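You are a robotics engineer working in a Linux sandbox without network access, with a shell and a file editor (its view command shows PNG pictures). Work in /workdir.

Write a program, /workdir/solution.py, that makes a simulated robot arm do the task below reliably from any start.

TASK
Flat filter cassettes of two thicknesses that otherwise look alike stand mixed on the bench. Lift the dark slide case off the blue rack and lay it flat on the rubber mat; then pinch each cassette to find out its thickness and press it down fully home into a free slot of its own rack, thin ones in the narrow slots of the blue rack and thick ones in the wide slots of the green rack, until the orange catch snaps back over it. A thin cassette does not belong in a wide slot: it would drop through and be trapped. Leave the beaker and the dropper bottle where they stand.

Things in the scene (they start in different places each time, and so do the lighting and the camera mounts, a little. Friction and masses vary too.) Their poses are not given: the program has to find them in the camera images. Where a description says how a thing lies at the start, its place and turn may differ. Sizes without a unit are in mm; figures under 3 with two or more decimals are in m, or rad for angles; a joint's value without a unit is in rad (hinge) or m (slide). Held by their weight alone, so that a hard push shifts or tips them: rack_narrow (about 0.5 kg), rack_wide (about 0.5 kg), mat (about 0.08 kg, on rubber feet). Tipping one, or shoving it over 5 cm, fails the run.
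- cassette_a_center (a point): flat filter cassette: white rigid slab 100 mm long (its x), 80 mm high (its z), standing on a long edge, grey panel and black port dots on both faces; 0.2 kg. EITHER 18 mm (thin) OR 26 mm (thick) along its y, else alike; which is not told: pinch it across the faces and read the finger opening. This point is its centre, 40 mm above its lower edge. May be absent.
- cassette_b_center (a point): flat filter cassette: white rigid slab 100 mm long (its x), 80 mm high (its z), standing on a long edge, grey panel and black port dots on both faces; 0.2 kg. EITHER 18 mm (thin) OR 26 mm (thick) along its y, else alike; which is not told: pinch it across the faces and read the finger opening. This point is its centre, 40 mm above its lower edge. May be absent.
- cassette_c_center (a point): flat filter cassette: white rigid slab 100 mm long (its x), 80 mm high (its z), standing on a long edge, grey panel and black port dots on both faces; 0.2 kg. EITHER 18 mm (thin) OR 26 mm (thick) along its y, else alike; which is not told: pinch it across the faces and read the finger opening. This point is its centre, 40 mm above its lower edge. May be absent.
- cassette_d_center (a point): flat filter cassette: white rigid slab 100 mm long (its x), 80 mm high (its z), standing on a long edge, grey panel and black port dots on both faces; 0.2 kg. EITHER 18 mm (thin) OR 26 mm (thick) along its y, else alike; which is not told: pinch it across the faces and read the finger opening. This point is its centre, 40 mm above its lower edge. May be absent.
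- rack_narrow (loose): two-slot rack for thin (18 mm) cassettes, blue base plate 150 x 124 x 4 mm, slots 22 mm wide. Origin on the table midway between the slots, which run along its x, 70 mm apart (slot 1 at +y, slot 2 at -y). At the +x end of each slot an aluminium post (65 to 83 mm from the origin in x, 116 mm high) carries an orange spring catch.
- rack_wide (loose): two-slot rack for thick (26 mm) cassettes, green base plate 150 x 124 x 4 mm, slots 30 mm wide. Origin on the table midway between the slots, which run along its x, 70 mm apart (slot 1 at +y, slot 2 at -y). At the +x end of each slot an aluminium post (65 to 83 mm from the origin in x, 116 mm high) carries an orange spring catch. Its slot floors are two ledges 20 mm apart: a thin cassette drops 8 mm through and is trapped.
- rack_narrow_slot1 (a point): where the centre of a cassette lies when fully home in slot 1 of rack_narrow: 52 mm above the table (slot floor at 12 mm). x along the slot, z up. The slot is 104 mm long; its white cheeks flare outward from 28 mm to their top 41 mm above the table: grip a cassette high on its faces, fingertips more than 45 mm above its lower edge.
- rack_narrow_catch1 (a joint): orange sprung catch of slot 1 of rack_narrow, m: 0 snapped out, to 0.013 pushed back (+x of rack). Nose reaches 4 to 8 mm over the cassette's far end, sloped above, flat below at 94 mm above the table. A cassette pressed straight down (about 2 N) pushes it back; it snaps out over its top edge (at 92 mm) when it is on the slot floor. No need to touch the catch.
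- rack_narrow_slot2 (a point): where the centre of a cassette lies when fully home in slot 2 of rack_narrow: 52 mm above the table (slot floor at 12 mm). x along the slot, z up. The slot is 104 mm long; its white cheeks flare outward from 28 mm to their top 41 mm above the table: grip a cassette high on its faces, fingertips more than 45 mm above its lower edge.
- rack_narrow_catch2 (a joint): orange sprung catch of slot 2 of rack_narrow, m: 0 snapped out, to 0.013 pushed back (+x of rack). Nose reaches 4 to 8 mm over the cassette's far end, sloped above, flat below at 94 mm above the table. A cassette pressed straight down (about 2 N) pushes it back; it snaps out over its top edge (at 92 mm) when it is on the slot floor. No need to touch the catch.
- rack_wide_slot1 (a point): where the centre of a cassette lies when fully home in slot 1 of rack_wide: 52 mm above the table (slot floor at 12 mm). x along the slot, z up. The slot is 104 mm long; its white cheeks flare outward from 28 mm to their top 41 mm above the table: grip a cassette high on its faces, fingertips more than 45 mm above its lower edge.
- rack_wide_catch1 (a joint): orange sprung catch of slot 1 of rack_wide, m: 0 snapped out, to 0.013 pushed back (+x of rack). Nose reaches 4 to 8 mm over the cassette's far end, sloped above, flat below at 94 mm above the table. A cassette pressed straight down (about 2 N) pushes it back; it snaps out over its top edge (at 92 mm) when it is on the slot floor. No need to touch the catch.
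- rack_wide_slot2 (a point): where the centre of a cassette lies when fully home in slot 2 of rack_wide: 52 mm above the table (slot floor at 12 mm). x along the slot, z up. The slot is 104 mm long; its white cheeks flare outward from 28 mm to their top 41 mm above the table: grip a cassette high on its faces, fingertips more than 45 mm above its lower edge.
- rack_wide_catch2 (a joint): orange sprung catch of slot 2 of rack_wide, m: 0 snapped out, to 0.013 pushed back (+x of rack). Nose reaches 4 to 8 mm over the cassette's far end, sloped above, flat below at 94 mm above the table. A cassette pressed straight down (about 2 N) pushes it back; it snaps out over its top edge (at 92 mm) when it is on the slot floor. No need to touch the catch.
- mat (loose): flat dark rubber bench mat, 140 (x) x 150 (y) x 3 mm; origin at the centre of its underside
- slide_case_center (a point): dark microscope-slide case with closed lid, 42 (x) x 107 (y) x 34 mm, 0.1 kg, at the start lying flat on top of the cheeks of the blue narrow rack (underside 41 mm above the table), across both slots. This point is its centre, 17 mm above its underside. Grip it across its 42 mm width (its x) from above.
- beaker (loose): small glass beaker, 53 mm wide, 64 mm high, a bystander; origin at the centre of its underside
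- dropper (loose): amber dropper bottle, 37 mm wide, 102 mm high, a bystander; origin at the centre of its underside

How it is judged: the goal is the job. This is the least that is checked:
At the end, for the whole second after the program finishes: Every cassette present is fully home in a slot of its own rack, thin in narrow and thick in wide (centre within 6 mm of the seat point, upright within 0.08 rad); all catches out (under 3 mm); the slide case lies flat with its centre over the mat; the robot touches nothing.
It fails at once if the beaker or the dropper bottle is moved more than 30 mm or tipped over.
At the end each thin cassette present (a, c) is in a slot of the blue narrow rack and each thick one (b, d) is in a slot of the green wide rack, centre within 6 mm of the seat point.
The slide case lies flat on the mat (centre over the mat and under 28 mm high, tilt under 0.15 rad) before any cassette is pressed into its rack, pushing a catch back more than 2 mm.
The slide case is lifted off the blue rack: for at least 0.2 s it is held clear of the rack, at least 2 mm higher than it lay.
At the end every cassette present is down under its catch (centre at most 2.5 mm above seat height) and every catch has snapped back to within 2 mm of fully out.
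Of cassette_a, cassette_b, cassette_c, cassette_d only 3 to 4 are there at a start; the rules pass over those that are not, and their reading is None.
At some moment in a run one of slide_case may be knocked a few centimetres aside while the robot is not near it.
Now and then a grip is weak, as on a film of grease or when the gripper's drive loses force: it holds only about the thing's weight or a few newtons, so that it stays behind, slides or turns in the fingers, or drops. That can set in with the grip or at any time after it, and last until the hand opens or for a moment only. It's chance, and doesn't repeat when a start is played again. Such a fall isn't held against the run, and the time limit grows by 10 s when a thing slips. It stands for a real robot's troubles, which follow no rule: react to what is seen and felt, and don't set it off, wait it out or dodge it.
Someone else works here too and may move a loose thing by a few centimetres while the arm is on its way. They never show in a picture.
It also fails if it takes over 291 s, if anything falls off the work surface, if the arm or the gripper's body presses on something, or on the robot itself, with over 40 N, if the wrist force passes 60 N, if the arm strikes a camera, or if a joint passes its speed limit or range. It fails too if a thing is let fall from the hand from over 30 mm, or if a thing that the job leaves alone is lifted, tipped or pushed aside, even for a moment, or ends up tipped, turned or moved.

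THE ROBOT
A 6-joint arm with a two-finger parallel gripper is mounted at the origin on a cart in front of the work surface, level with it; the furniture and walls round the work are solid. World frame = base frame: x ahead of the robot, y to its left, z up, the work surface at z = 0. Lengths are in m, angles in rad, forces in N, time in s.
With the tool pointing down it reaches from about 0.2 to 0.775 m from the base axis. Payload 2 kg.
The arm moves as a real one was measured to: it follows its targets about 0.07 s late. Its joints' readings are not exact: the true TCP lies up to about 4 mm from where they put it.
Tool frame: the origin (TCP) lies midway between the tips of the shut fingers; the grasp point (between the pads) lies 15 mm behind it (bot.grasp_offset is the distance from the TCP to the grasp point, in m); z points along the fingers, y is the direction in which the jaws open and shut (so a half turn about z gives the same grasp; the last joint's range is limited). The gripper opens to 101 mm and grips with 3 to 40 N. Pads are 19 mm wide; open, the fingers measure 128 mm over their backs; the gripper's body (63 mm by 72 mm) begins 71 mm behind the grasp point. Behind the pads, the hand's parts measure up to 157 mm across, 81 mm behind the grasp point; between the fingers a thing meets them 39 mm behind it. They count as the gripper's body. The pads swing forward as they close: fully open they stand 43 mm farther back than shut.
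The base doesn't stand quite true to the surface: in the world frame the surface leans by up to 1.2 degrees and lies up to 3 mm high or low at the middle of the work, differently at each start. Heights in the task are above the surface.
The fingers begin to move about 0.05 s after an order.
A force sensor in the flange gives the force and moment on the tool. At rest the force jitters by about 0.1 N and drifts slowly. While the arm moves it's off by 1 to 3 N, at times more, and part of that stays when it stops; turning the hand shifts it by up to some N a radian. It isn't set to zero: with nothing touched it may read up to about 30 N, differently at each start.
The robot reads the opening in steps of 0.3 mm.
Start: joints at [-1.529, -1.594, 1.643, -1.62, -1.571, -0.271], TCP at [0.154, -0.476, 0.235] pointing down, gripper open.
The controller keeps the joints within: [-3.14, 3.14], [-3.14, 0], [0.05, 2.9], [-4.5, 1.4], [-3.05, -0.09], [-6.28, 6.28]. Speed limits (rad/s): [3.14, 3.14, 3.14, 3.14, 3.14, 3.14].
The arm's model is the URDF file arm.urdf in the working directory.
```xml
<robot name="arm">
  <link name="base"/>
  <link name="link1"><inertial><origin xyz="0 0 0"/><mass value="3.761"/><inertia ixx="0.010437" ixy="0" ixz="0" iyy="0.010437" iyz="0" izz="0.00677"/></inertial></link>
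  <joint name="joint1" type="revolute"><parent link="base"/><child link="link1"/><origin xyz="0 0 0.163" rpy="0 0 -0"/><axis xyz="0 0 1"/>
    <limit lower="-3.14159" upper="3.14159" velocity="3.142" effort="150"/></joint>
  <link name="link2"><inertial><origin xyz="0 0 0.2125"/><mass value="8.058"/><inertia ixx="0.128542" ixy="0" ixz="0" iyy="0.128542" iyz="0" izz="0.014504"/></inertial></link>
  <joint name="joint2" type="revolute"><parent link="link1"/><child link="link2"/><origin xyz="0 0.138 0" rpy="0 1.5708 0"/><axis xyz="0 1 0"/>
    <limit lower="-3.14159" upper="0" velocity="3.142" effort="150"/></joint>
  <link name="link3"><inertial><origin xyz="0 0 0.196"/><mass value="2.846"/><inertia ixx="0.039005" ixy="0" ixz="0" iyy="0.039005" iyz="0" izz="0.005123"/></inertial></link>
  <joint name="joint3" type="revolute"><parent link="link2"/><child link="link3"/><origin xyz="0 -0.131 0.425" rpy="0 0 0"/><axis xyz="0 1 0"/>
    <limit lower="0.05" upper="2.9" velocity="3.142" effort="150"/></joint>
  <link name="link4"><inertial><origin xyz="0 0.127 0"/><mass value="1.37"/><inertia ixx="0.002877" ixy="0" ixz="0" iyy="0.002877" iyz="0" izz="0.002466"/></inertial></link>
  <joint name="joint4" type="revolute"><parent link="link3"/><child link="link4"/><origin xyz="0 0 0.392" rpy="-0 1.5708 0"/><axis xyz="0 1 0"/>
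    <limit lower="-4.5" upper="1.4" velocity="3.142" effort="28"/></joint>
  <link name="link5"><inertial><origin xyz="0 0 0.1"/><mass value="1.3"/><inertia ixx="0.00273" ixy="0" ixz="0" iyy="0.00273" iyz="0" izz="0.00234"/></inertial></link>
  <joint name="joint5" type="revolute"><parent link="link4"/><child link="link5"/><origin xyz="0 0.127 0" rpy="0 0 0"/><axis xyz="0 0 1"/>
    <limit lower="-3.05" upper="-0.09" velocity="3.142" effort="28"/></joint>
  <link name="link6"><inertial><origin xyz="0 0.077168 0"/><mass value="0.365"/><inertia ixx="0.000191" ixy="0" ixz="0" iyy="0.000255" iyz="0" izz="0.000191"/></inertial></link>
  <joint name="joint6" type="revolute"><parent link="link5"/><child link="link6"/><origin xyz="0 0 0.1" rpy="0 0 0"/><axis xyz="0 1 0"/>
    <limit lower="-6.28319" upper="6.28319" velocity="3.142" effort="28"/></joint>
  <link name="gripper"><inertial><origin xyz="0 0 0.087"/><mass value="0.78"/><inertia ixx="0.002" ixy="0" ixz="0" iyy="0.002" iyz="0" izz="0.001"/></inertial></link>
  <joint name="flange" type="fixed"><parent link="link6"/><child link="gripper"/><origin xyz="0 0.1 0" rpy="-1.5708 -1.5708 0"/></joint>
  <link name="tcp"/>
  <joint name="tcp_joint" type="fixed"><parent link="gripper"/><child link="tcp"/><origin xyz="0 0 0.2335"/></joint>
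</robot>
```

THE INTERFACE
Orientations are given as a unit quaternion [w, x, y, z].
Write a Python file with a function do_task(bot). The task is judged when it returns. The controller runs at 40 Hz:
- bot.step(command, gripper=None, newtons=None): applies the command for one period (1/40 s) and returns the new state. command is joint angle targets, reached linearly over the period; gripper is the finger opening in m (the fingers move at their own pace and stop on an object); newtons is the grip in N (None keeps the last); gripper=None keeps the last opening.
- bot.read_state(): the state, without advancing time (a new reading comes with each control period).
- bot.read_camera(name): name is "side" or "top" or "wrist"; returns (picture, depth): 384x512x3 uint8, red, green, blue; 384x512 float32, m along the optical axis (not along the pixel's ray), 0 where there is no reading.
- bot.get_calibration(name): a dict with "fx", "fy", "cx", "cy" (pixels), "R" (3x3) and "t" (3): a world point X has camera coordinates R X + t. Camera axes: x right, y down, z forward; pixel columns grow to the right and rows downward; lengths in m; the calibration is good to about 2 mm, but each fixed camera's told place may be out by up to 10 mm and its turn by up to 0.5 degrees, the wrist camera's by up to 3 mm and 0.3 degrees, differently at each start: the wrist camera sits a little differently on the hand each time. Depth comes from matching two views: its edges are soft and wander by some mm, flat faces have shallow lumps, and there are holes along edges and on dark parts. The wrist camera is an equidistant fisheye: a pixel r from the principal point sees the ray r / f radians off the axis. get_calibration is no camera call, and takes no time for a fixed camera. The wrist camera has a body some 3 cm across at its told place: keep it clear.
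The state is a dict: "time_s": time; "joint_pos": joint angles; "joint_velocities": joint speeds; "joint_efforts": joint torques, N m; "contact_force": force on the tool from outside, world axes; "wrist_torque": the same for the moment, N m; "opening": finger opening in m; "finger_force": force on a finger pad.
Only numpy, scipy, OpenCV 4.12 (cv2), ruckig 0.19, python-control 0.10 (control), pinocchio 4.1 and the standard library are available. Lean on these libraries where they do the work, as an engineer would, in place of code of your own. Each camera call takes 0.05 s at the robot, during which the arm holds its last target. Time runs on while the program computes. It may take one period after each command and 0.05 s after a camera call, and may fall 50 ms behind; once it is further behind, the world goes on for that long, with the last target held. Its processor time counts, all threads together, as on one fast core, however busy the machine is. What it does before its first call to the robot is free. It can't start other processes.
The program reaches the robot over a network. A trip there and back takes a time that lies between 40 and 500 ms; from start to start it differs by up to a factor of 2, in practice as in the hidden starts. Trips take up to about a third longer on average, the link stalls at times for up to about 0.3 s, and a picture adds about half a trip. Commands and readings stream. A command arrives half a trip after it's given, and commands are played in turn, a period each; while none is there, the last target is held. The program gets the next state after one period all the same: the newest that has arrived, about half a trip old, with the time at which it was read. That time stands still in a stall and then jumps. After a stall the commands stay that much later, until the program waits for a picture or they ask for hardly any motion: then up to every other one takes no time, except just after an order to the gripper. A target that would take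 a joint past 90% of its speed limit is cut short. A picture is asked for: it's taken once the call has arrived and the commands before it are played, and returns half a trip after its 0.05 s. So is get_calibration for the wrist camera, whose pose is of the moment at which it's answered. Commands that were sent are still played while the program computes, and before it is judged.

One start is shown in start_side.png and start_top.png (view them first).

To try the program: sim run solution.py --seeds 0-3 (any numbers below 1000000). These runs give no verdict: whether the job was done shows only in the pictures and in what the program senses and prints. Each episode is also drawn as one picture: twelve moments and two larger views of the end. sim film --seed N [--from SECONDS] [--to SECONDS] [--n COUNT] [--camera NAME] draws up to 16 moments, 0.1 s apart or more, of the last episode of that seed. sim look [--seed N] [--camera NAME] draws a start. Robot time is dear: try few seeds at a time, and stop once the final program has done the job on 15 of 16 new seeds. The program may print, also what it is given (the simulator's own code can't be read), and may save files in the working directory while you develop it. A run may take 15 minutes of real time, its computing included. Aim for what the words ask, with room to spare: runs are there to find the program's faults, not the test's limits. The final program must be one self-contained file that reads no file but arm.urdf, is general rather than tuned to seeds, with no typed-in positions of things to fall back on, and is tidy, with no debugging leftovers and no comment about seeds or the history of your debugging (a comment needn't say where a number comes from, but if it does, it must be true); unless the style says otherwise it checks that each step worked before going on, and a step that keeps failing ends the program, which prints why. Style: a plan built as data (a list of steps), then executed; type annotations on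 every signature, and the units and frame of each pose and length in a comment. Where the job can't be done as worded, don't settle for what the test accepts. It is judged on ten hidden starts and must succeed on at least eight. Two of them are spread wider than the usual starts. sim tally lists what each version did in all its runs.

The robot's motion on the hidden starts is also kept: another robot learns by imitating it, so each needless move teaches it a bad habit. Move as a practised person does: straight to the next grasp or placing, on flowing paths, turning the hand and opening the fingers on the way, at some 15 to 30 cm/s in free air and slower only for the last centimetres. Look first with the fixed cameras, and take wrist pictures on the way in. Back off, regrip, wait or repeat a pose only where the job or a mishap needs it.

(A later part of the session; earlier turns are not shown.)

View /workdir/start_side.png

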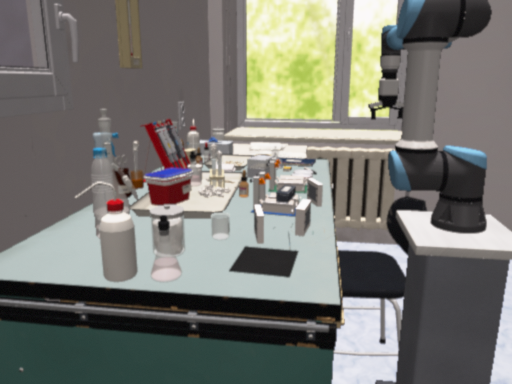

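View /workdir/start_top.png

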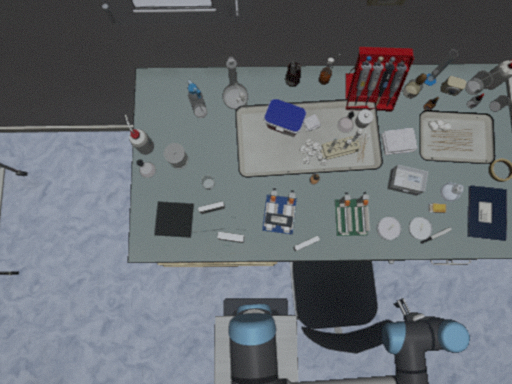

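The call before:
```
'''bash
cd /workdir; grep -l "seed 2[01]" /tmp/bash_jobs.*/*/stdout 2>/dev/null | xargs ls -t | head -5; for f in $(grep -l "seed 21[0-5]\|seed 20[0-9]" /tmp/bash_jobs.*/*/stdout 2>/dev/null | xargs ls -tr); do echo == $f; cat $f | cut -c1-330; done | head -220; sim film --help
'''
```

```text
pics
solution.py
dev
data
arm.urdf
== start_top.png
�PNG

   IHDR     �   TBM�   IDATx�<��,�r�y��{���C�Ѕ,@d[�	������M�")�{�5���ț�c�A�U��E$���o&sIիzFuƘc/g�D6��y�%��"P
MpUD�v;�߬*��R;�����П�O� fv��Y� �@�|V�*t68��(��8�c���!�D�{�~0m�1ĽB���� �F�~3S3���T%U�����/_{g1!�Y�{W�����+̄Y��:�GzRQ5��DTMb�;Z�c_��c0�^��[����*w��1���P45��E���;;q;!��������x<?X�����	b�(!�[�Y�&��� �b���N.&�Va��"A�pg�JfG��UT#�U�(#�0�U�.��Bk1�dD��Qh4#
�T�ݥ*ۃ�T�#�A�)4Z��{����?�������������-�IU��"f��S� ��u�PSiãpN��Z�����'�䷿��������?ݟ7O0t�>�LM{���w�����;��epg��jDDL�h�=���\\ժ�٦�(f��$�j��<����X �ή�,e�@��<BE���຃��G���7�n_��X˕�(U���
.Ed�h1K��>lPF��u�����6V_�ge�R��B����1�3���rG��A�!���(��Ƿ(�ȮT�TQSz	[u��ӻ�}߯�����׽9�����D�;R8�(�T��R���L�*a6;��Ε7C;}ڌ�_�%$�Z�Nl�V�A�hd��j�L�#D CА�����P���}��v&��;�*�4t\׭:���|>qW��8�����QcjEwSQ6��$��AJH).iD����^���l��t�!��B��n*sseW�i���>Y˘�I ,k/N�)�KT���X*�*��l�$}w�'3��+l�c>_��fY1i@��Y����RusG'��L
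��Y@J��m��K��z"��밣�9O�����ebJ&猈�D��<#�#x2�?��ZY�c�k�yȎb��hf�������W~�����,�v��M�C1m@����f0�i��*�Tt�rx]�R-���f
����MBd\���eK���1��?c�#�%# 2d�k���s^���Vrf���*7P����==3��'�hH�Ĕ�z����WQ����܍�M<Q"�P��i�c
��眧PS���qf�0�J�.��xt4����p��M<U���ݕi�ݴ6"��n_WFgK%Qtj�����MTvTECD��d���P^;)byt[�^���d�9�y�B����}��3c���\Q�ިZ���כ��"֡��=��0uVa��x�߽��dfn�9��+��0@T"L�$�ڳ�nt�����e��$�M����	�������` 2�^�(��x�,0u	�$���L���׵�p2��ɤըjja;M���?�"4Q�3<w�AU �]�C,���|4�PTSAD�PF�\(&f%Q��KT�yHX�3U���Ԉ���uʻ���
�!h"�j}w�����sN�Z�U���$4�|G���<&J��^+�c�#���T��"՝��
U�1^kSSx���-:�}��SA�� ��+���IR�������L��d���y~L�@�0����<ӛ��7���m��3���9&����x�޹7b��*��~�S���f硚�>6h�c`S��^��~�Y]���u�	]�{!O~����b�<�+'ͮ&��
nv��t��v��j�|<�cJt��X�q<3�<Y��M�.�s��7S1�x�\�&*c�RUS�����ci��g� p�wRttE:�v���v�DFE3e����-�c�ޙ���G�V�Ja1p׽s��Z��ֆ0X�"1�S��&�����Z*����v|D�y�=,��`��;�����CLQ:���J��\M���6�V<���+cƾ:�K�AĦF���Gno�&���VR"�Q"@d��Gc���k��L$z���XjgU'Xu��C�<َC>ΧVc@t�v߷H��<���'�`hfG�ʊ�soTV;eUsq���abnBٻ§شD��?����ۏ�
lT@)��}����N�J"�.�!�ﮬ�У����yN��t�1XT��ǽ}�o$wRN]�<�{2CdWO��43bV5r���qfלө��)`�	��0�{�Z�=�&7q�PH}gG�����3��1��5� �}�])�ن{��nOa�y�N%���^�\��|x:�}G���������_�Z�-U�޵�������B��t���ڛ�����`�hU���IU3	1�o�N;�U�е�7�����)���L3�X��#�2�[�������wU������P
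������DHm�ij�!E�Q���r��tgl��Iw&��BD����YFFM�L�7�]�}�@72W��ko���뺩u������RQ�<)�σ��l��۱����=R#;Y @(���Z�k����st�M�u�Pn�.Ij��j��!�R�U��n)fV����	J�ج������A$���uk��j�?�ڔS�ڹ�Z��#�
� �q^5�!�Y��M�2�b�L�=M�{��Lz��?��O�џ��?�S�����/��˿����U��X;U$(���B�D���qf�Z&��~�ic>��r�������g��3L�Fw3�� ��2ѽ73���82@]9L����f�eveQ7� P�*�XvU�CQ�2v� <D�F�0���2bu�l�������D=vTED���Q��;�*;��;WU�������}/���|���K�dP�KT�����"}��e��;<|��T2������hz���~uGg�1vOx������!�}���)Stq��&��*�t�S��������8*�
�Ê�Htc���-1�p
kQCn��U�+Q.:S��k3�F]���x^�|S!� U
�4��[�� eZn��DZ��CM�u�y���x>qe7)k�"���j��7u5��pcHR����>�?�o6UX�fA��Ԫ6<<�*.M��]Z�,P�ZX��p���Z��U�C�ĺ�Ǻ���-4��\T4��~���Ե[���I��}��Ƿ���o������=�(����VE�p�I��&��4��^���
�:���c��M��$L���(B��A\��]B��~<~�{�b�{�!�^�*�azbg�m:���]����J���s�o_���Ԥd�(0�ۻ�3fuP�x�I���\�CG3�cz��DP�i�*�JMj�))B��Rd�NY���(�H�8BR�3����I�� &��]3F�}����t�E��h�{�Ya��}�D9بs�q`UT��Y]�d)�ChG$����b%@��p���ZW݃c����@D�t�Z����EYLF��A[��8"���Q�y2��UK`,h��c�u�YӨ�+�WgS�}����?���g����������'D�߯�Uk�{�
�.R����jb��Ǜ�M0	ػL���LL�;�TT��`���a�u��|�Д],\^@���Éa�� ���r��^$$�J�^�(��B�8g����z�!<����������Y��6C�AD2��q�1��^�y���Ud��D�a²�հ9F������kG~?�3�.�C�<��^��6��+�)cy��0�\�� ��������}���cC�����ct�J{ ��� ����~_Q������E���1�������K���X�z@��#KT�q�Q�"��!�Ƚ�g�O��Ѵ�}����q�w��2�v
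A��������o� �;�G7:�(�
�����<wd�rƐ	Q�����(봦���+B�"@��ۉNYi�v��N�΁��혈}�mc��"CS��y��O$�v1+kF�Q}0W��f� �%�V��*fpkQ�W��|u�y꠱"��`i�&�;��.��U��],��u�ó�#�R��m>|����&�i��S��)2D��!��R�X�'���Ȉ�=��a�m̅B
A	hpD�cdW���0Z��k��3K���#��ND���4��_k؆�j�N6��T������C���\�"������wu�{] >�c�-l��#̤+���RՙY�V3�,	�j�C	�@01is*�k!�[DD�Y�̠B3I!�	}�Y�ܕݴW5Ä��*Gb�IݎG�{��H��<t]o�*U �z@D�^jRՕ��;م�z{�����<Ƙ&��q�?H����������1���
�dz���p�hy����������X���ܙL��믍/���!��$��`pe�N�	33�}�+�.0P��ʝ��6`��Bg�c�d�1߾�y�`"V���q!s�������q�i�)��s���ZrXE�Mnj����"��#r���/?���a"g�6���)�kyNӈ�P�[L�c�������gJE&<r��wlo�@���Ɯ����T����ъ��߯�<)ұ�s4�Ij�m�Jd�hE{�a���c�����y~�ؾ{CU�v]���IU�<����j��E�o�>U��60�T�b����9�
IA(,bRRr�L�����x�շ4��PD��؊R�����ǵ�y�  �7�}ΑAc����4��I�q��&3Ɍ&��$a3�vM�R$5I�����nsGQ�&����L:�I�������5L� ���p�`���١����y�.aT1�V/w��zʔ/2�afd�����\�é��r���|�֐�+�-m��~��ET��~�[�}�1/�s6𵏏w8 �k0A��`*]��{�����Ȃ�h�{�ᦒ���r��u�1����L�fd,��v�PMN�>��<�#)P�BuV�T�ʻ�|��UwC#D�A׵���bhu_~2�	���(O �>�=�
�tW1k5��Z�~?��2��qV텮j�9]w;��;����	M���3��>W-�V���q�{
�ު'�o�� �j��s4yu+���u�`m�&2�H��X���{0{w�S��JDzs ��<�:��HL#��E*�c�m0sk��ۨ�ƃ������}~��"�q�����o(!8'=�*#*#<��(��xߕ�>�ψLf�(G"�q� :;ɔ*�����������aB'
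��^�`"�y�1�!�С�ZTgno'g3ݵ����㺯)F*D�W�����cs�U׏�O�^��9=6�������M��f2�oz�7���w���M��n@DYA`��r ��<#"����xs�B����S������랪���ߏ�a*�)�]�$��U=N���!cw㈺���f�2CX�y��]�U&���u����u�G�UĎ}�����X3{�PU5��F]B�1��Y�j��D�������<I�u�^�TFˤ}W��#�Y�7��G0��<O�+�I�+��+،��v:0��>�����f��b���6WW�����z�N�^���Z�D:Fw�������8��
�urD�_��%�(�'���c�e��׷oh�~��D]�P`��㇚0K�[�(%����	&ve�@��oPG|��V���55��;�Ɏ���~??>x�+�y꾝����R�jʍ�:}%,��%���k�6�t�������v���}���W���?:��������AIKt�Xۿ�����ƺ�9�څFJSD�T�����+KV��)�jT�o���E���Z�ni_k��Ͽ;�Hڪ�,,���cq�j�ߕk-�^�������H{Ҕj�)��L��`�(��{���6��RM:� v̓;��� {����,����v�oat���\u������}=pf6�X
��wgh_��s]��{��q>*���^t�9k/5�~G�s�;�ʢ��cg��F0*P]��C��r&�bUwGܝ�8N TML��+��Truy�ưQ�@V5����Y��c/7P�P�߷����aD��j��7����I�Xzo6��e�@t�"�zj}<5�L�QF���={���_�G3E�pG%e��;�z�g亗?�y�Et�>;��x I$�㈝f�+�;�q��P6�ߥ�2F��׻*��@O���
1��&!�ǆ�ԃ������i�M���Mt�xc��s{����eAK�z�DD?�q����m����	V����o�]w��j�a��D���C������;��I�~��~-U����A������aS	�ח�	Q�h��ȵ�M�|���R�Y�sHޮ"M}�0ќ�8�×�(�.��0�)��a�U-e��_~o.(+�P��0���|߯K�ٽD�Ƿkظwp���`�ܕ���&��d�J���ϻmh�5�o���?�����Ȩ����y(�ι��F�HDV&37H��A2�uQ5�y�O� jqz@Q��z{P����d.c��ޕs���A�e�d���TB
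jv7�qr��,��-�Q��⵷0۰�Pl?d�����=W
Sg���s��z�SI��-<ޟ�1��y����4��V��Ќ�1t�bu!n�<Izy0�R� *J��9-܈L�`{���h򶧴'a��� �� �����d�ʆ�".�h�/ܶ�;h������4ܡ�w��"���+xhgWC��	�L�RѤ��E�%�x]��8�XM4��S��Y��=�KG��a�D���*��j������V�J��
��B\!jnR��6�Mmx:)SS$���}�r�������v�����ɟ�ɘR�*z�n� ����{�Y��{��(U!j���7��-j�33"�*�� 2SE���]9�(Ќ�j��||�֝ ��~ ��FV���@C�=T�+H�Y�ơ��ƻ@�F3]h�uUվ��_��b�҈�Veys{hz�����Q+W������B����V����x&�ń��w�&�٨"@}�5�)BIB缷�
R^Ӥ���M�y�=�A<3=8����d<h��eE��sеn!ٛ�����i�Ї�?.{h�(�P�ًe��������[MR(<Ď�1�X�桴���:�@�<(�3�d�of�Z��"�C�:�2RH�i{'0��f.���H�E;�(�J&I=�=���8so���s��,�n��H�4�+��)j��ܕ�.�\ fFOn��i�
�Q��i�?>��/2�*(��}�fAʄ3�2�M���v3�&�n/N3�R!���������#Y�H��z̏�Ҡ�~�n��kǢ>��ť��*@ҍu�\����>�=���-��{��X7�T�S*����Z��P)f��(b"Ff�2�{���"��}�0E��S�й|�<�hN��Z���8���,��N�8�LY��Q;uUi�h�����!���&�.����:�Q��Dfu���D�
��NfDܙ�Ɨ��}��Y���������>l��Z�T#��L&b�u�Ƙ�U�c���}_��<��ǽ�4M�v��4����
G��D��5�C��i7�Z���랏oYN��,t����}��{�8꾏s���f5ٱ��þ�o�naT�	��*�T'����<T�!�����?�g��?��8m@
U,T���z��0�rj��0FVt��nb�UmAHB�6)�{Q������A�"���J��LQ"��D*����TŪ� ��b��j9	x7P�M+75�uu�:`AFp[ ؑ������7e�P�h+��^��mL ������(n�����������������_���$��2���9Fl��m(5�LJ�_�͢��֡�r���#�A�hST��;���FusI5��k��W�M��R5Z{}Yw_q�� Q�?���J�6�Ĝ��-�Mh�5I�U_ܻhwqt��:�f�UH;�ݩ̊��y'�1��R�*ii�Fm���d�0'bi��
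?���ѹv�0��+���,��F6T5cWv+K��LQ���8���`�.b@���J����L��&��巈t}M�Bdu�"k���:�"w8�a֎�3U��R塺ﴃ�
p�*U�f�G�	�Ԯ�|��Tbl�%�4}�4V�1�Hg�DDKwA]�,3|�1����y|�hW�����������+�s|tq�&��Y1�YYI	��V�@�\]*�~�y%��Æ��j���!Z$BEr_{L=�������������x���5�H,��_����8gb޾��ޭ��6��,dg3[x�Ɔ]{��J�6�n_f������ޛDw,!!��b~|P-n{����AU*�B}�`��";�A��`����<4��$�׽��3+�gB 0�lt��V�g��ݝJ ��*������8Q�X�#�'��u��1��J_<��Bpj�u�,�ۄ7�
�TB�K큽W�4Դ�ֽx������8G����R���Ɯ��E���7�)��X� ��B�����]�Ql������<~��OM���ů��xB��U��t�*bN!DeD��^��s6�T�*Z<f{��]_mJ dy�1��\�)�0���>�7��<D���Г�R�!� �X���$:�w6pα= ����;�0	x�PU	6�0�j#j�X��9a_��E�tad�|>�{�-�YB��l�-7Ȑ)6_{?x�PybJ�"a.�2T��Z;ͬ�k/wc�R̇ie��ب���52V�͈������CTXֺȴ+��#/Ox �j�j8��$V�)g�T�
EL]�ӆ#�u?�t$�lPv���a�M�໨��g������l����J�������g��o�)�b9}����"3t3��`&������R�=[8�&Q�R��\�:u�QRqCYﵪ�FU���G�!I�z�XJ� ���}��ǜs�R V�5�Z4F��<�����T+�D�ਲ���-$�w���Q6E0vn &����+
 ay�� ��b���)crTU�<�}o�T�]M�:���9�|�e*�������z�~<�}/ᮆ�p�!������͠V5�\�4��j���Vug��{�x�������̮HUA�)�M�C-����Їw��t0��u��;�#Wtf6��J�����B�:�vUx��������?9��������o�ڽ:|c{0	ғu-/� ա�T}עd�
�����Ϗ٠�j���>�?�T�+��� T�ǁ���o�����ò��"�M������`�"V����{��tU����,�I�d�G�����,�ڭ&�j����T���M��r�}I3�ZK�X�Q��b+�)�v�.&��6-:��;j�բ ��1F%�Ƶ�]�٢�i4�EQ�.i"����"�s(��@*M�Aucr^�u�c߷�F��R�{!�^6gTO�;KX�;�&|��Ik�a$(���+�j"`��9���fi0L));Y���.V���Z��Đ���n��6�v/����5�@"D�k���m6�e�����?_  =��e�nY�y
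���1g+�Sޟ�jz|a� �)�����L���7�m<��c�u�9���;��0WV!l,�MD�P�*�8�)����1̔I��"p%�/:���CE'����jBw���2�i��}'��K�*���M.��I&r�j5�������<��u(y:Q�P6*� �~��(�!%�"u].�6��f%���Qĸ^� 瀪�;�.Uˬs�a'�tN=�qUgtD�g�T�,�/;�)�:wBUE_���l�B�|>HZ���BB��-d<��{׾��	�ՁQW��y�U��?=�4��e���cԮ{�\��b��8�	��w	Q��J�׏��U���Mc��&�ʺEx
�&��uUc��Cm����"$�N "d�^�3�q�޻ac��t��6��E<��#=��)������8ў�X;Y������st�t��#��x�4�`�E�QTI:+b'ecC�'�8<syl�;�1�ѡE�P7X�@hj��d'����c�+�|~ ã�
�
"f;�!6���%�fF A����ǩ�����}90��yf#;9]R�raQe�VDhl_M��F��u5���{W�����5D+z��LZ��9t�tdtW_��#�"f_�o�1����$-�$L� З�o�ư�����궚����@w%7IF��N���<�4_�L�ffD�caX��N���a�4Rb3j���,�����^w\wrW�ޮ"�^���Ijf=�A��1�$�J��ޑ��6n"@���L;�H�5�	�/ԉ���8�����9����z��;|�@�����Lƾ�rhs���ߟ���QQ��rT����B���L��"eV�j�4�T6�3������
�u���1ķ_~u5�T�&.�Ff�Vg?��ܻ�	���WS
q���rbm�Ζe}<Fe�t�n�V�{?�*�^+��ʗQu��&��yx�+��F��g�����Q��;�qL%R���:��1yeeoQ"ֽ������LPC�Z�w�2��)6)�G�rV��|Z�E���&B����|��tlb®�<J���JY;�%S����Q�՝U���4�l:.�B�@Ƒf�P!FS�GT9WEVx%����ո���Cd����P�㧧�I*�*�ƺ�1T�_[!�c���C}���q~L%1�1@��{ߛw3�u�JB:".ڢ��t�1��	���B�qdU1�&Dzg��x(�Ibu�ʔ˛,�Mʦ�B��9�1��ݾ{�LZ
Eq%uKtܾ��"Ė�U9�ڭ�bشL��=D���:):I�S�295�S�|���U�"L�����L6���a�Yk#��H��x�UN�*�YVՉBW���`��~Qy�u�1��+3�$���Xy�{W��[x��z�^�<�:+z��`ҟ�1��,"�h�Ԍ�x��PM����J0=�D���J��c�N���c<f��f"��/�o�&P5�=���ݨ���DK+��`@(��w��!]�;D82�u*b��w\�����d;�b��1<˳2�ĥ�h@�d�He%:J2�NQ!1���� ���J�u��P��@Ԩ���������Z���
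�q�p�d�(�d#���J�/M�ijx���kߦ��2��c�t\��"5�l�����8��Q��u�IBȎ�1�	�yH��f����̀
W�$�%T��],��s����y�1d�L�&�y��j»���>l.�9�l'"�ɚ��:������pku'>?_�2�����V�a��I��7���CV�U��`���pSe���+ګ���z�+��ӌ�
�廱t2����Ɗ,W��l��4��Z�L*#�һ���Q��2$�9��L�Q�c� 5�>�̼�C�]啷���ǰ�JX���3��^���f�6�8�D���.0�Ȍ��+�jS�ȸ.�n��1k���M�h��*����9߻�� �;�9P�ɚc�1QM�IU�̇�(j�B77�E�W5Z�����3ӕME�V���+��de��~�=��J���X���N U%L_�2$H�㐸��xx�A���ü��j�:桃��Du�<Σ�YG�t�(.���������sAYƤ�IϬZ�6����s�j>��(��Ph��1���t���y�oB?����,(�T�w�ϻ2j�1R�ё
�Ä���1Xt�^^��{��|���~<~Rp��w4��1Uin�巎�@��Y*"��b��� �62w��N�>T��`��4����@l~���	���c�7��q�D�F8��8lr���k5�M�L�
�PGPG�����MT`�+X-�q,_60����s��8tGt��7�vU\��C�Tkgzt� .��;�H��QfU��ދI�ITp���g2BR�w3��p�� �4Qsg��qNpG���ILD����*)cd�r�F��������4v��H�$��蜝e��������ޞ�J�b��O���j���*�	DȎwDw���e�U!p5c����캣$;�C�^�ʻ��FfE��75�w��,"�Mg������5�߳:�@fANw&)g�9,�X�MI�[[��Ν�(Ddv�^�l6uZue����h&���<���]mz4!/?���=\��LT��
��'wG������d���L��CY�@�ɝ�7���^��<be5�׻�U��ݓz)W	���Ӽ��E�]����|ߛ8���c{�c�dƐ�~��	�9lg�{-.	&eo4��M��a�o�_�����ʅlb�s��L0�D�^qT��1g�wlGq}!-�.&���;U��뻱;T�H	���g6{�1FL,hM�q����d�"TyK��7����}��U��L�XF7�������<����H�����y>��D�s������U�u֮�
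QU���y��.���������)P�:ƽK�U�������.z�C�X�h�1�Dd�Κj�TQmSR����
�c̪�q��^=�@����k�w؜���V�`�b�ƾ�0��sW��Z7m��g6�<]�3�@9O�͠���?4=��ffڴ��{��h)��+k3�	����ѡsĪܾ�2�/Ar��P1��Ȧ�m� ����ҬJ������C ��I�� iC��V̡���)�Cms�J�V|���{Y����+E
s��u��
��1'�T��0�^4U��2�;:�qZ�����,&_�9�s�8�U����囫ǡ�Y�s��b6Z$C����S�Y�^@�����nL��������}�3��`�)��ȕ�&Q�29(�v^":ϱ6�cN#8Xte��A%��|twr*�(� �]��|���}{BT�:tG�׋�ET�]������B�hUY�WQ�����j����ϻ�r꽯��Lb�ʪ�nN_��hpFW�}>�f��Dk]���Q���`1c�Jxf������na���O�5d6�kG��~{@Z���Wژ<�(<2�/ϝ�<ֵ+8Al�Uƺ��<�,���2NB�r
���L�@��;�862�]���;����ҽo��͎�^��f=���y��]�qm�"�|H��/�:L�6��Yu�Ƚ]��e�c�ćt��3���ʱ���U�D�_����`c����n*�@tL��":R��H�|������m �A�����~~{n������A�\�t�[�6�u� ��Z����P�k��,�d�+r��8lz�{������)�qPs`@U���.�'17��{�>�'+k츷S�k� ���|��Bᡣ
�2��(��c
���Z�� ��&�Ԇ갡��Y� 1��:l���=��ho�aV`�u��Raa2�"./�Ba� PT��`t!	�~_˥�SϙHT`��1��&
$�d,f��h+����o&<���M\ը�9�)ȃ��r��j�I�B��ȼ�	hb��蒢��s���ʌȌBd��X��W�˷�}���o������hu-����|t���T���Q}�f/G����n��*�;�KȄ�*F+\� �*BZQC��� C(�S�������@�4X���q���puΡs>��޹�R��2ZX�B@��Q��$j%!�p/x�S������=��@FUvFe	5�G������<�}��y4s���\�Ld�����v��ث�z�i|��c���4���7�ׄ�HȰNP9A��a�G7�TTguFP�L����Ug�/M��4��,فj7wG|�
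(3CvHfk�Gf ��.�ΨH�;3�J��Z��e�{>�'��B�� ��M�����/��.cj���lg� 5�SثPT��©0�����D"�8	E��X�9bcg��5�g%�djg8
�����M�H�CX��	��:;���p��TR�9��D ߷�oˢ�)"� ���I_stI�aȭ��C��o
"�IJ�f��I���������~������﵌���a���f��B_�ED�qy�����!S���Gx&c�tg��w�^kje{��#	;�(���sA�s�����u�0�|�{���a��x��C�*��Z^�'8H��cM�p��`0��fg�i����t6*2HF{�(,2�{��~��C�$P�9��F��IE�)�!2%;}ǘ�J�]�Sl��nA!Qb�#���hL+Jr2�*z���W�Aq� \U��"�'MU�4�)�z0Wa�tV��le&jD���)C���s��5���827X*�����y�z�!˄R��XX�O�9��?�^�쌊���>L�l���\�
B��k �"�LB�]!d�4����	UՄ�憤qUf 0k�L��&o0�������+Bh��|e���b��C��Vw�Ń:�Ї!YgΙU����#�:�噈z�=��AR�tvS�@��TIULL�L4����\L��c:����ǁۺ&����:�y��x����4��?k������)�7��	.dmeN�Q�J��l4�,�/ՓIE��^��Xjp�Q"d��ڑKz��(p��}����QťB����m���������C��jy�$�-4�*���:���qw�޵���f'>!��@GWRzƾ�hxP�['5�x����L��i��cD��9.ƦY	
efPF	 !S�X�D)Z�?���rfvC�:@�ȴ�ס��ϘXc�s>ω�39�	Y�_��vG��&�^2$��{L�j؏>�O��T��sNBGT���(�w3��3~^��MYdT���b"�\y�W�����U�u��$%��&5h���F��|��f#eED�}��k�����}YG|��S̳t؉|M�gWB�XE�f���$S�s7�
5�P}�&���[�U�������Ԧ�&V�<��j��g��C��hc�,��#0�l�:��l���n�	�0�B���S�I��:T`��n���͂�E��ѹ֯�w�ڲ}\@��H�3;��j�̬&�!tRX�H�IIw��>���]���4�O���7�9��ߟ�L9NE�������PtO��w�DT'���WD5�Ma�H�}�!\]vM���=�j������RtvE�� �U~�*�^�s�V�j?�ago5��R�	b�oL�b(���%�oP�*�eQ>�w��� ��T�C�h�>��M���l�F�}��Z
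1dDq���ӏ�'���3ld48* �`cP�J@��y|
{�Р��a�k?V�Tbfd�v�CN8@_;v!����SRQ��?���� ����S�&t�K���?�٠�7��I�6I
nqd5���Ȥ��5f&���g\�������ep��c*^%��b�BF��}cR��0�J��y_:ZRh�+�$�;�	�$�γ���q�����h�4�&�ߦH*�l�A�U;�)uz��"���_6НB$�ײ�>��}���I�î��]���fE҄���N�(ɸY�[���@mή����� �/��Kz~��&�t��;��~������{����ߝ���ڑ��0���V'������_��)�d��
�^Qaj,��r���8��Uݢ��}���@f��� �dk]c
:I��t� j��F��*����_����DH
	�'��8���9U�	��?C��*ܳ�""���6nN�	��?o����єDE9bG�+S�Ј���ē�E,��}wU �,9l���C`��x�X=dN�i��.����c"܇F�lG��.������N��:���^f�N�S�L�M�ٱX)�M�\�9��� L�zR�� 5n���X���ҝ"���L�?�������'���M$��I�l/�b����Nb뚍qJ��lW�lIVfj������E������a�)��y-����8�b�iSIE*=Z�9TŤ���Mfi&���Q ��Y]�}��g����:�tb�&��9c@D
< truncated lines 124-167 >
...A�
������'D�^�mtxE�yB�jQ&���H_6��X�/�݂�:ì�����1t�6Af/���+X��y�E��=������}c�«�� �'��\,Cm{�L�fCfU�xd�i}��ƙ��YwF�Óʛ�p�,jb�Ah�n�w}�ϓ��	�="�"�Q�]t�<�H	��n�0�js9"\':�M���B�kt%y6-���ِn�)*K�D�JAU��\D�f,��9m������^Y	�d�E��=�%�{GTtq�j!*#�4�q4TѝM�I��^`!.B���1�b4AeH�S3�����8�NΓH��9Mp���Yț���~;�6���J�����D	�FE�
���C�
�e�U2X�Ht�����C:��*ʪ��v��%3�Eus7]*M��LT&���M�&�gM�9���ݑy�Z��V�IK�g{RGktd�8[Ħ1۰@TQV��Qݑ:���f��x�?���ل~��?�hj<?ZR�cg��'I�Z�U�7��D�s�i��;3�����*E�Ll�y\��yʫ�QW+�� #��Π�y���	wdŉ.O��^��m���,ԉ�'�/���]Ad�ر����9XO63��<･$�2�*fѬ�ʳ�:�ƜD}�YsFoaddgw!��t�ri�ʝs���Gd�xN1K��qy���*�N"�P�(��?�n�D�
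�]~����B������rw����q�)��JUE�����p��(�(� !�����a!�r<�����&j�wdS'��Q��:�m��}�
Un�q����	0���?�r�!/`��C���
E�؁"�fm��w�����'Ep��O�R�U�=�Z�ξ��D��)׬Hbf��]-R,�ѩ&#AdDj:ѵ��'��o�OxI$Jl����U�s�U��җ��z1�G<�iJ(�A����N�!*��U���`�ʆ�ܻ�(nb�Vk�iЙ�B���c�;FN�®ܧ݉�c�b��˼+�� َ8g7ۤ�IE$���'
T���3W M��w�^�a:��d���C�*�	{qUB;� bî9x���H7�:#��j"��L�op'E��I�@S�{%��;�*�OVø�t�`өMt������iȟ���|�@��A�s�e��t(�a�l�4)��n��37��������.��so���A
d�܏�>���aLD]]�L�u�?���~<SD|iE̩cX�'�d��.��ۓUɊlqP����Lƫ"~�+2МBAE��Y%Ozԟ�ݙu]��� %�&�x>�B@{�*��8������d2L`L�f��-�(g������05j(���1S��t'�Y����t7���k�X��)�l��o3�Ku�5L���h�r�Zxz����rt*[D���c���mjx{�053irT4�Z��++���iU�p��4��,��݈�}��|�k���� 2*S�����0s61ek��:%����;>U]���|Μݍ��5#Z���43s��F�g�
KU�qT�;������>�)�
!�*i0���<��
!��%B^E��.
fbc妱Vv���Ym?و<�n2t�P�:��S����z��V�����ŭ^g��K��oH2��"��KҨC�
����P)6m-mb�@u�	i-07¨���/tW�q(�L*��l�Ϣ�Jw�����;k1˚cGpS>�\c� 8�G���͗���݌4V��	�L�b.I%�a��x��k�h��u��Y=}�v��i9Pl��F�TSpd��?/1���)E_6��\�$�3@v�~I�1�@+�Ff&D�;��U��S@�'�I��	2D��I�g�W�Ȣ0&a�/!�;�(��H�14�DM~�/Ua*���Y�Q�L�u�*̚�)b���ۙd�u���,�Fh=��4�qL�� ��G��"tN��f
�ݸ�t���z��7��&"ZZL$�}�C݅f��,
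f��uE�>aS����Ӵ�Ψ,�Xzِ⸣L����i����L��N��`"U)�XkU�*����3��k�ٮ2��EQ�6�����:>�X�[���7�
����Ke�_�ǮQ�B��B�y-� �(Hf���@�|���ܨF%C�'�ǜ���~�d������
��G�����9.��}�`��px�x���ĵ��R�/��SY'�D�9���q��D�M[s�9;*��nUi":M�>�ck=ǇLV)&	3	8�#��ڣNA&7G|�?��0iB���$����Wue��P���N����,B^�HY+)n���ߍ�N�Ĺ�	��B��7"�:�Ìئ�$��R�P���~�`! eݟ�t�������)J�&(3+*|�$�_C�HyL���ϲ���'2:GK+���BR�������ۃt�0��^F�	�K���������T��g�U�yo�S����N̟E�;�:D��^��(��a�}z(�K�,U33ޥ���*��
��Ra5����+���^U{MT�4�2Hq�&5eP�Ԍ�C�)
<��q3���V�}JU�f�FUyF�yfל��x����o7������k��D�1�?����E2�x��!�HP݂� ֏C��!��&�1m�^�S'�H�UX��&�J��/�,�B��75�P�2qw�d���6��F�0����|����h���o�JJ#�!I�j�T���ӏ�VVuW3D3��7w����-L�+=�%0A7����@�5�:(�׵P}(�Lҥ;��]=����/R�8��������Q��>�}gW���4��j&"�8'��i�Q6�%A�v��0��U�;hn2an�؍R�<�j��P.�������F�
����܈nx&Q�}>�-��k����|��i��,)pW0��8�v���l�&R"t�(��;c*��dC��Ԥak�e!�����mbl.xFU�0��t�gw#<��z����.���S۷�/c�@��go_k��-�"^��������������SM�KD:�dQ�y����+�ʫ��Gt�}ߴ�"������'�89�R��<�3LEՎWs�P�����H"��Zh������Dd�ߠx���G�Mث�;�z̢&°ɢ��Y���J�'�Ԛ,�_�`�-�M�ٽ����B�Tj�N4!���>U��,Dh�6�1B��Ҭ��X��w�G��B���Nvgb?O
��b�D��Ʉ@���/TE�Uy�!b�Ot^��gW5�����ט�C��LBeT����~���	f�j�j���$P=g����:�X���F�2a��Z#ǚ"D����]��'�ST@b"�
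L�xWV�*��wG��}�a�(r�D6gH_��~�_���<��F���dDS=�M��.�Ot��p?�.�1mW�ɾ����h��,2Ԡ��T��P�����*����QF
����U�� �y"HTu�~�̪h��YhD���ێ��~K�z�<�sdL����w$X��SDM���"���D��XVf�(aQ ���~��Ɛ�:[��`DC�~}
/p�q2�K�Ӥ"RN�^,�IE���
���Q�O�"m x\��_4tF�^��f2�����26e-�i��[�si{sQ�v?T��ǳ����%� sH�$dާ�mOJ[<�XD��Ύ̌*Rx#��*���.J���0�9��ׯK�.��L��?sLJ�s��w�Ԇ@ `��D���C�tX��������wS#�%�m�t��5ɽ3�������Mt��AE ��I�X�Uj�����Y��&�z,M[#���r��.���W��M�����h������2�ωp�`M����X�}�'#EY2�%K��lm�E]��HG�� e⣕���D���+⾟��"!@�h�{��
���sb&Pang(Lr���ǜ��Сw��v�{8c!��'4�3wd>����q~�S5Nm��-�f���'Ft���D(H��ZkĜ���OW%D��^e�+#�# ��F�	�,���ڥw� @H���Â����n [�%���J���Ӗ�����퍅,�w ����CQ�0�u��)�h�����f����jc@�Q%P(s��$3][�HT�ܻ�8����q�\�`=	Е���A��A��z9�|z͉@���6_�aqt���K�=U���b��*c�ZXй�!�+�%�d�W4i"H��\UI:�<�ޭ��{�V���g|�
���IK�ؾ�#�<<��BNL�Rm)X���]L��2�"LF#�p"�L�$����&���96��(1U�U���35��օ�#]�QP;�6��>�sW���=��TJc�si"V���0� fվ3���9�é@53P�"�0�9(e�C�튆y�	��r����G�r�����C�qZQ2���e�(,	p{,\��8 p�UFæ������=o7�r8 �F<�O�EkG$��faw�&Cf	�� EA@`�,���2"rVU�dj�-|�yQ�6�(����܈�7$�=�L�j�Y
H�R��q�ѳ"�l�QK�� ȪNi H"��@P��:wv���6"ݣ�wR
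�i�q�'C:��@,������TQC�4|Z�s��Jz4��$�U	�T$�,Ves��L��.L (z���y�΃���<=*3���2q%:0zF��O3sQmL@ M[�J�i�<Z���"�����T�s>�T���ԉ�I���3�I�f��~uό`�Z�e�c^�=�IBE�#wd,�ŉA�,md�{A"AflCVi=�JH)��=��>.GF��Js�{2x�z��p��ȾQ���,A$j]0A�wЊ�@����������p��o�KK"��6�$��Q2l����Y����w�ǾA��傢Īv��,�L(�"��&P�
3d��X�ep@�
߂XP��B��墐pG�o+�[Y�C�����
1�=!�� �Y��֚���Y�\�jӊR�DdM��²�7��ZOt2"1�*�9��:��{����w�h������E�r0�rX.]:q��>�^Y�\P	 ��;�CY�D�q�5�9��M�y�ϡ�/��ud��j Q�ę�%�����F�tٹ)�n�tBpC�]�h?����l�҄�NM�'0��pAV?7�T��ڛ&�Ba�u�;�� D��B��u��ݲ�٢&eIA�  �J�p��Ҹls���E	"�E��s9Q4��i>V���U�ME���#�2AU�����'�`N�+�"��B=2"�<�	!#B���u�y������
�(���:6`�Fn۝�2#H��q;áD�W8b�6��L"]���]ԗ�H�얕a)ȥ���,�>������XwlD���ՀRTrk�+{��H@�B�Fr��(Au�Ūu[D�1�Zх
mٸt��U
7�Y�}gh��m�¼<�o�E�p�i�(�v	Xn~�kN!1OۋH�b�\ښֻB��`�	1D}9;å��@!�F.юYR��X$��3HI��"8�Pms` ��]$@TT�7	Bj���v%��'�A��u &���6d@��fe�e\�D�����e��� Ǽl�4�C;b���jҀ"��Z��J*�I���T�,j��$Ͻ	�
��P�
�z�\+#<wDC������@"��Xb�9�!9@C B�=А�*���s�f�P��%����`��¼����`Kw3 ���;Q.��sF������tDe�h*�3^.c��m�z�pxX���n�N ��(����0�V���e}�;<��~i}�xB�w���fS� �k��'%` HuӦ�E�fΨ����{���t3/� IɆ��Ͳ�j%���G+,*@dd"�,�:1���( C�ꪱ�	��Yȶ�pV��֐2P8w1a�4�ǀ�֥��BD��>ȢX8�j������@jG#�L�Xٚ��ke)����*m��(P���"�H��Y0%�$
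Q�v���䶉 �|v�%!�
�����%�ި̈f`1�/oYi*�	�ks�~޿���؁,'��G
�s(�+�2,3���W�U�}��g;.	��2���b@uqq�v���E�d�W�3����U�/�����n�/�v�S��]B�6#�Qd�}z(w��}�ȕ�@�-+XJ�Ͻ0��(���Y��ԙ]�s��y�.��K�z�%,0�>�ž\^��I�ݘEŐ�����	�^���Tpf]/��!�a��{�8./��4 �uN��!�uNڪ�=��)"�<����
O+�A��]���y4nɉ������1F9�@��(-����]���H���-�U8z&B�p`����z{��AfDӞ嶂8��~�rNE�
���
F���VSc��-ey^�}%*1`QB�*XFx�mC!G!���sZ
ɭSf��")C �jc���%�6̭����A�P��v�)h�C
�2�aF���l�QAVZ�X��v��]�c��mn��� Ԡ�ȝ��D�`u�N�U�U��K�����}a3�jd9"!V�B�"�ԗ�d��.jn,쐂�;{s�JEf�s�6̗j�p ��.RЦ�z�� �rO�Li���a$U�RZ� LdD��� "�Y� �����J��h��vm�{޹������~�޺S
TF�n=�vKi��{�64��H��a�0r+�8d���]��e�
�T��)��iH@�x$!%8%�D�{a�1�eV�U�.�v���ᖙ�G돽�L/�pdn�� ��)V��x�����//ã�9�E�=��|&*S���TD����@B��&j"u���%*�&{�AkGk,��&�ސ|�j�V�Ǡ4�b[��8��>׷a�ӗ��o��B�
�N�f}4(/Li�Zaq���??�mpk�\�m◘+�Oߝ_��ōqZ6Nf"����q\/�\�,M&�(���[�
b���u�rׯ.u4���x���z�cEPxr�\Ժ�XL���V�cq�g *sE���wxBsmG��U��i`⭞��X��Dp���B
[�X�$LP(T� �H�D{����$�R��.{�g&gǑ��uY���Y�ʱ].z��].�]!�Ѹ�{�vnD@L�b=��t���qL @&�����ﾜ�P%BB>�:�q�[�X	�.Ҫ��NIL�s.�e2����^�(��|����i��Ĕ��( ���{if�œGka	#���@Yl�֖���kړ�1�̺�U�"��43H��f��D�*��G7[��<(�2Z���O�zD��Q�<m7�B��=��#l=��Mn+��b�ژ��]�tE�ʴݖ�I"��aö�j�mxd�Q.*�X���2@V	��Y��G*�Ll�8��  ��6�
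I*�P�z��Z�
�T�E!Q;QzQ)�\��8*�M׎�*I�D�d��E��� H,ᛉ��K��^ͣ0�<�ٞ���m(��vȪ(0̖RTc��e�X\U�|Ywd$���LB��$�e}0����4"�TJP�~T���S�R��W�A�x��cmh�д�,ʍ"���j���W��h�����K�5�vJ�.������� �{EBU!������3n�$TŘ3f$��Nm#��_�;����Nb������������?���#$�k��"n� 	b�^�o��F%�Y\���}�o��~�e����
��2@����R\�f嗣>L���/p\Ã#��v���o�SGs�����z��׷���bdG�t�sC�A��I%H�����X��Y�0�Q��� �<��ิX�W��_^/�;$����a�Tm	h�,@fڕR���x�=�5�����p���=�+UU���^	�$X�u��a%�٠Y13�d��>;�J$�;��h��0���?���.ztlP��
X�=QA
�����q	O�'�>�kU�����눂�Lh�����H�؏s�2F�0��0Sk(�Ec4a,/��X	��V��G��{u�tD��^��T���eeL?�w �\��{d�*F8$U Q�B`2��V��D��T<�
��S�ш�#��}�N0۾<ݭ.M�
�����6��vN�%�,HI��H��'FA��t ��d�
O@�Q|iMu�:��q�CU�9�r��*V�����i��E��YY!P�2��ĥ,�d�&�]���0�5���4Gva���hs������,�q9�47�,3+ �z�����y���kΡ��؆�s���`T!��T���dVh�4D�LJ� MGq�6:�X�uq�Ƕ�fO$�p�e�n��#�zRA0�~��HQf^\�	M�^i�� ���2QJ��cx���E� ���|�fo/�5VN� &6��\^@�����T�#7d�ѥ�o�2�����4D{��w�>}[�R@�57��C���T9����k9���G��DWl\HE,DY�>3Fk�9/�D;�^y
+ϽTYU����7I�c�D�~���
���.�6�*���>F��QQH
�.�k��#W��$�9���r �m�yGj�{�ą{�%L����3ܤ Qs!Ul�ؔ��%�}އb͠�fǸ�-èޱ���(
p5C�,7�L�dJ@���{H"5�f���z�n�Ԏ֛#d�"Jk4�{MK<�!�+����ٚ�CE6f�JTH$��QI�yTk�ڇ��Ε�a�<�T�X����nI�P̹�P�98 Xy�?
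V=N,��a$��$�M�;�+w�D�*O��B����۞o��Z	�T��#+�l.���4/[{� A!h#!P]����iTi/��"2�h� �%H�f3<(<��w��~T!�?>�qD82��M@�*�£r�z�>�I@��� 
ڤ�<=���2Q�:����#�Ñ�����z�L�����u�#��(W�r�E�m(� ����)!m��\��`�mn��c3��Ig�ʰ
VRE�ǣ�1�˩���r��\ �X-N@nϨ+���W�6Q�}�.���##*�#��/��f�X�7R���_=��r{@�*�a��XQ�gVβFC@҉��5�<Ҋ
�7q��G�KS�z�̍@*��!bn`�R����$3� %=|U"F�0@Jzᒯ��3;�j�n �a���J��J M�\'�#�����X\��HZ������s`2���H��]I�+�RU�c��I �@��{?�BH �ܘd�g�9��� K!U�s�|@�v&- @bPE���:��{��v����QB��6��шl��&����@�#8��ެܤ�sW�Z[� CQ�v���ǵ�y�%"�H_���AT0���
*���O`v�x����sE@d�̥�,���*"��ν�0KI3UĹ<�ӈ{� f`�*F�!�I��x���m��k���G@2�Z^IU� �\YI��v
�x&xZ?�W��I�FB�״���k�
Ċ�����s���=�)�&$b���:�# ɫ�q\FX�=)��&p#T$[Us���H�����@�"���*�"L�Hs���;�$!,R�H+t�m�4��,�@���HQ�FҢ��6�漣0&
a��)�cĈJ�#�t\̖ Xf
wiEX;��0��9D"�U�!���*�E^^��SU?>n�-�J�W�m�ｉ cE�3BRE��Y�
�H��T9+�����I��l{�--���=y�H)�UX�kNO@)�UY% �\OJ���+7��|�4���l�8 g�Ñ��_/c������Ķ�!xmkm�ܾW���`��@k=<)U��-��鈴� �2(�`��+� ��M��1�E��`x������� ��죉�y�����~Ry 5�@W*ow� &��㫑��=laeB����]�Ȉ)5�2c"8�Ty���_��Ua���X(����>ɱ~�hf!,P��r�::� 
�ݘE4۳ظ� ש� ��O��]XZiAx��I���5���
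�];_{!HC����.ث�#���}_v����%��<Zo( �Q�7���m'�bzR��"�b$���"�(�"U�8�q9�&�<-+��rE:�����y�N'���D�$��z=�@ê2���*���A|�k�
c$ �� �Y6�1����������@���&%`1(PQ�ڞ�	�v$ �lߖ��̄X��ݩ0�����pO�n�Yk[&s��!)�	�g���F ȼ�
�b����cG*>��E�/@ ����Կm�R��*!`& =�>Q�����+aWvQ D& D��Ee(1�<*�%	 sC�l��هxY@y�tF9:%U� aDJ�B ���w�R��l{e5	Vb�1�j�|&4iP|_
��&$HD�Y YJ����
@�"����(D��l�Yfl�!@[LV⦂ �C��=�e3�ч-�^��e U
T�YDP�@���$Th�/��^�hOgζ�F%�~}�嘘�@,
\H҄�â�3����  �j�څ��̴����r��q��_��s-�D���R�s��҅hN;�3*�j���tX�J���E�Y�gI��gEo!���&�b��^@B�	e��"J@���$q�$�H�fD(	��Ƥ�H��,��Ӛ��x{�@>��vۉ�BM�������W�cd�YViW,�ܡ��*b�OsR&eL@��1�Y ��GD<�s�ѐ�HP�[���J���"UHآ�2��-!Öc~|܈6뵫��ǚ�-��������~䥽���}���S�[�i�=m[T�Uj���D��:�^\H���S_?�i�~b�Ĩ|�0�D���Io�
hқf8!Qb;O�F��c���������a	3�����X
��a��!�O"pN`���H�H���t>^!r�H�DZ�
�i���U���"���6��d��b$B�&z��*UIm�ElwN��'3<59��q8DRL��Z1u��� � h��	�hg=�d=�T����	�
3��r �mό�L���=��P�j^Ҁ	<B]�C���d�J��b�l�o@$;N[��H��ܤ�C��J�s���E��������3
r�pF�12�ˉ��coc4��:�kc��O�^i�J�V�1�a-�]/����E�A��U
�s3������mmb*��B*Q��l�@���6ڥ0����v�{9#<��x< U�hP�]��RE.��tx9�H�鈬L���J̄��D4�[9&��0�aQ����X�τQi!0� -tb��
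6�_�������,�WeV�J<+i�0����!!ӛ��u�sEn�]��= �d��j�@H�,�r�
.���1W8H�kO[�r#7��1��w81�������v�y� k�Uף}������7M1�ySb�'�#	V����K��������~�|����O������|?�����{�?�����>����_~~�5�g�w�?z�������=޹~Z������|>~zܬ��Ǐ>��ube?&�s��z�Od�y�M5���;��p�ھ��|zŗ.�r��vY�D�
,�F��j�˶��Rn�D�դ)"b|z�������C���r ���+B͹¼+%F�T��#��BsP���kz8p e�Kkt���;�Y%#P�*$mt�x�
���**�Y�L���N�Yܡ0�V�0B ��o�W �6�|���������吊��q���P&�i���L*l�1 ����n!��-�	*��3�-���������em�
����n^�3& ���M�;������4k}��lc`DF9s��ʺ�:ƑX�;���3s��,)���2!���-��4,�������I�
!�{��*Ʌ�z4N<�S�"��%�W:7��[�� ��̕�d���}�Ko�j�������U�� Ċs�蚅Xia���`D@6�&�VQ�/#v��
n���(n$���d�� H��sR��s{Ըt�I�@��ۈ�EU�Ce��U��l%�Y��D�����X���5��y釁	��!��fMpGi���я�2�Woc{VUo�N���Hv:un��8k�Kk;�<������,�v��]A���{�fU�P^�UĹ7�+uD(D��ƹ]���l�C$"'d�*�L#nY���%���7�\�C���!���]���1}+a QF6�Bt�L��Ҫ�*LD���rݶu�S�1�����O��о,�d���J�Q8ا�-�\���2@��(���Ǽ�מB�B�\�g����}���n�lo�V*J���������
*3U���1#D����WC"`Ag�|L�&e"\Ds�κ݅�D�VBS����PXE<��YR�tP�5��d+T2m�F�Y����!ʂ@�������[���S�zP;��q�rmb;E�<�!�0��{��"� J�a��̚�ǥ��� j����2*A�Yy�U�eG� '��[h�H���($��O�  �"1L:��9�C
��
�����mI�0@���Ln�b�|���\_� ��5'�%s��ܫ��iF�&P��9�0����7�a{>���FL��r�y��he�㒄�&d�(�'PD:� +V$��"'�����\��h}�M)��2x%�<�5+:@b�#R�{r����,�/�2:�E����o��K�ǯ��W��~"ㇿ\���F��=<�Ske��������
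̷?�5�X�_�/�?0J�����^�~�k|�h��_�v焸m���~`��D�ՌK���������C������w?5�o����S�!�4}|La`��p�,�a�x#^{�y�դ��IԛfFXJo@�ע`�d#����vl�X�" ��<�ko���q�y>�h�B��k#�����$��DĂ�
w&'X1f�2���ZC��Ya���?,J쭭=��(�D��X@�����=�R��ڻ�Q�%	��������P=0S�ӲbLZddRG����d�bQk�	��+ �F��<x�70��B+� `w�k:'�fIWeY��L�a̌���, ��#D���>���1�e"����B��Vsi�ݰ�(S�2�g�
�֪���V���&"<�&U�JC��0.�Be����o�iC���/�
�\�6�9�I�����!�`f�Vj(��z4bl��6�.�+�b���><�2(�X����#&3RQ��L��Y���~�/+c�w�p�pn������̌�Ķ�"h�M�-�꜏ћU����x�x��Eg�µ'�d�p��/I"��ZÝ[Iv�@��Bo�.Oj�C��b����6~�߶�H�?�����ˎ�@�::m��	JvNj�sFo {Wk˶')h�W�W'�����a"Z Bm��UՓc�^L�)��c1���j��
�*`.~�ǻ4�ǣʄ����!-2�c�0!�Jk
 
Ϲ��e��a L�k��0S�$�LL3"��{.%E*�t�������M?F~�����Ǘ�~흤7)�6��\M�݋�"-�i�3M�
;IR���UR�/�W}|����\N������������������&�N��/y����/w��2����?�_���7��������?�?��|��B��/)���/�w����}����x�����3]ne��F9��]p�H����m|�~���6���W���׷m�
�Dd~o����P��s^.B�������X��!6���ʔ�ܷ�U�*mR��5�z��a�%�B��+WVKe�ܙT;�����ƁEI����6����͹�	j���So��I�UK�U$2������T����S��O�fxTSE$�v���}eV&�4&W)HdF�)F ��][P@�e�G��E�	.LJ�B^�ĆZ
�h+�o.����k7Vl�x��K����
�Mq���	��B���M�j��F�FUQVIQ��H(FE�1ι�(���b3��&F�vso�ՙyz�+dضLb��"�rY����X]i�Sk��*����B���F"�(������hVP�D�� � ~�E��A}��Uhn=CW)0b��Ų*�^����U<Qܛ�)D�d;�h�ѻ�sa?��=�#�6�ڧ���#}#@I�&r�",Ip&(��� LԐp�{�ADx��꠰T&XF� AV�Q�3���*����C�(1���>�v	�=׵]ېׯ����o�8loB��*����ŭ�!��t.Rہ�D�0^��r��`
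_�I�*8ߧs�ͧ�����P�*�
[����G��Z�J�ڜ�7� d�##� Cs9WUx���L�#�
޾��_���������Oo������?�����GD)��DƗF�юT����C�w
"�Bl�;��H������F�Z�"L�\�z|��ymؓT����|ʏ;�5>�x`2��y`��c�<�l�~���?ŏ�֕������^����m#ؕ�?�~���Y������ob�����WH���SZ��a���o�__�|��5�S Z�dbU���3�Aq��߼F��(m����pr[M��n�Q �y>��ZnN�D�#%����,}��p�ΝĲH� � 8.W��ˉ���S����[f����@k,������،P�X��Ql�`�#��Ry�R�� ��x �
� x0�D��ʣ_2�"�@�|I�N�m�2�kc��r9��Ý�J����=�1*h�7��a!�8ƶ�@ �����(�� �%Ź|��V���|��2cBBN����)k�b/	�c��w�֔wf��B��M�M˄�E�J�=OQ��,���U�G�ʑh9��w���R��1/+&#߮3D�'Xqn��Lر[ӣ��u�.ɈF�;�=o�P����Q R��t��5��2dH�5g��U�q�>��'L������|o�<���P�;2�<T�ن *A2��i�8*�۴8S��Ҏ(R���"4�����t[�GK(F���H�
�ma�v	�v\��w��շ�iXO����-32m�Г.��P)|��C��W�MB5���`�GVdg-
�{Y1�/W���'A뗧ɦ�q�خ~>��E�Mt����d���nP9�z{<.�8���&m�i�/�5Qly5$)E(B=����(�����(P�,(As �<�,[j��~yy����7����z����Y��r���8X�7���}h�(�l��cK����k�&]E�.�y
usage: sim film [-h] [--seed SEED] [--from START] [--to STOP] [--n N]
                [--camera CAMERA]

options:
  -h, --help       show this help message and exit
  --seed SEED
  --from START
  --to STOP
  --n N
  --camera CAMERA
```

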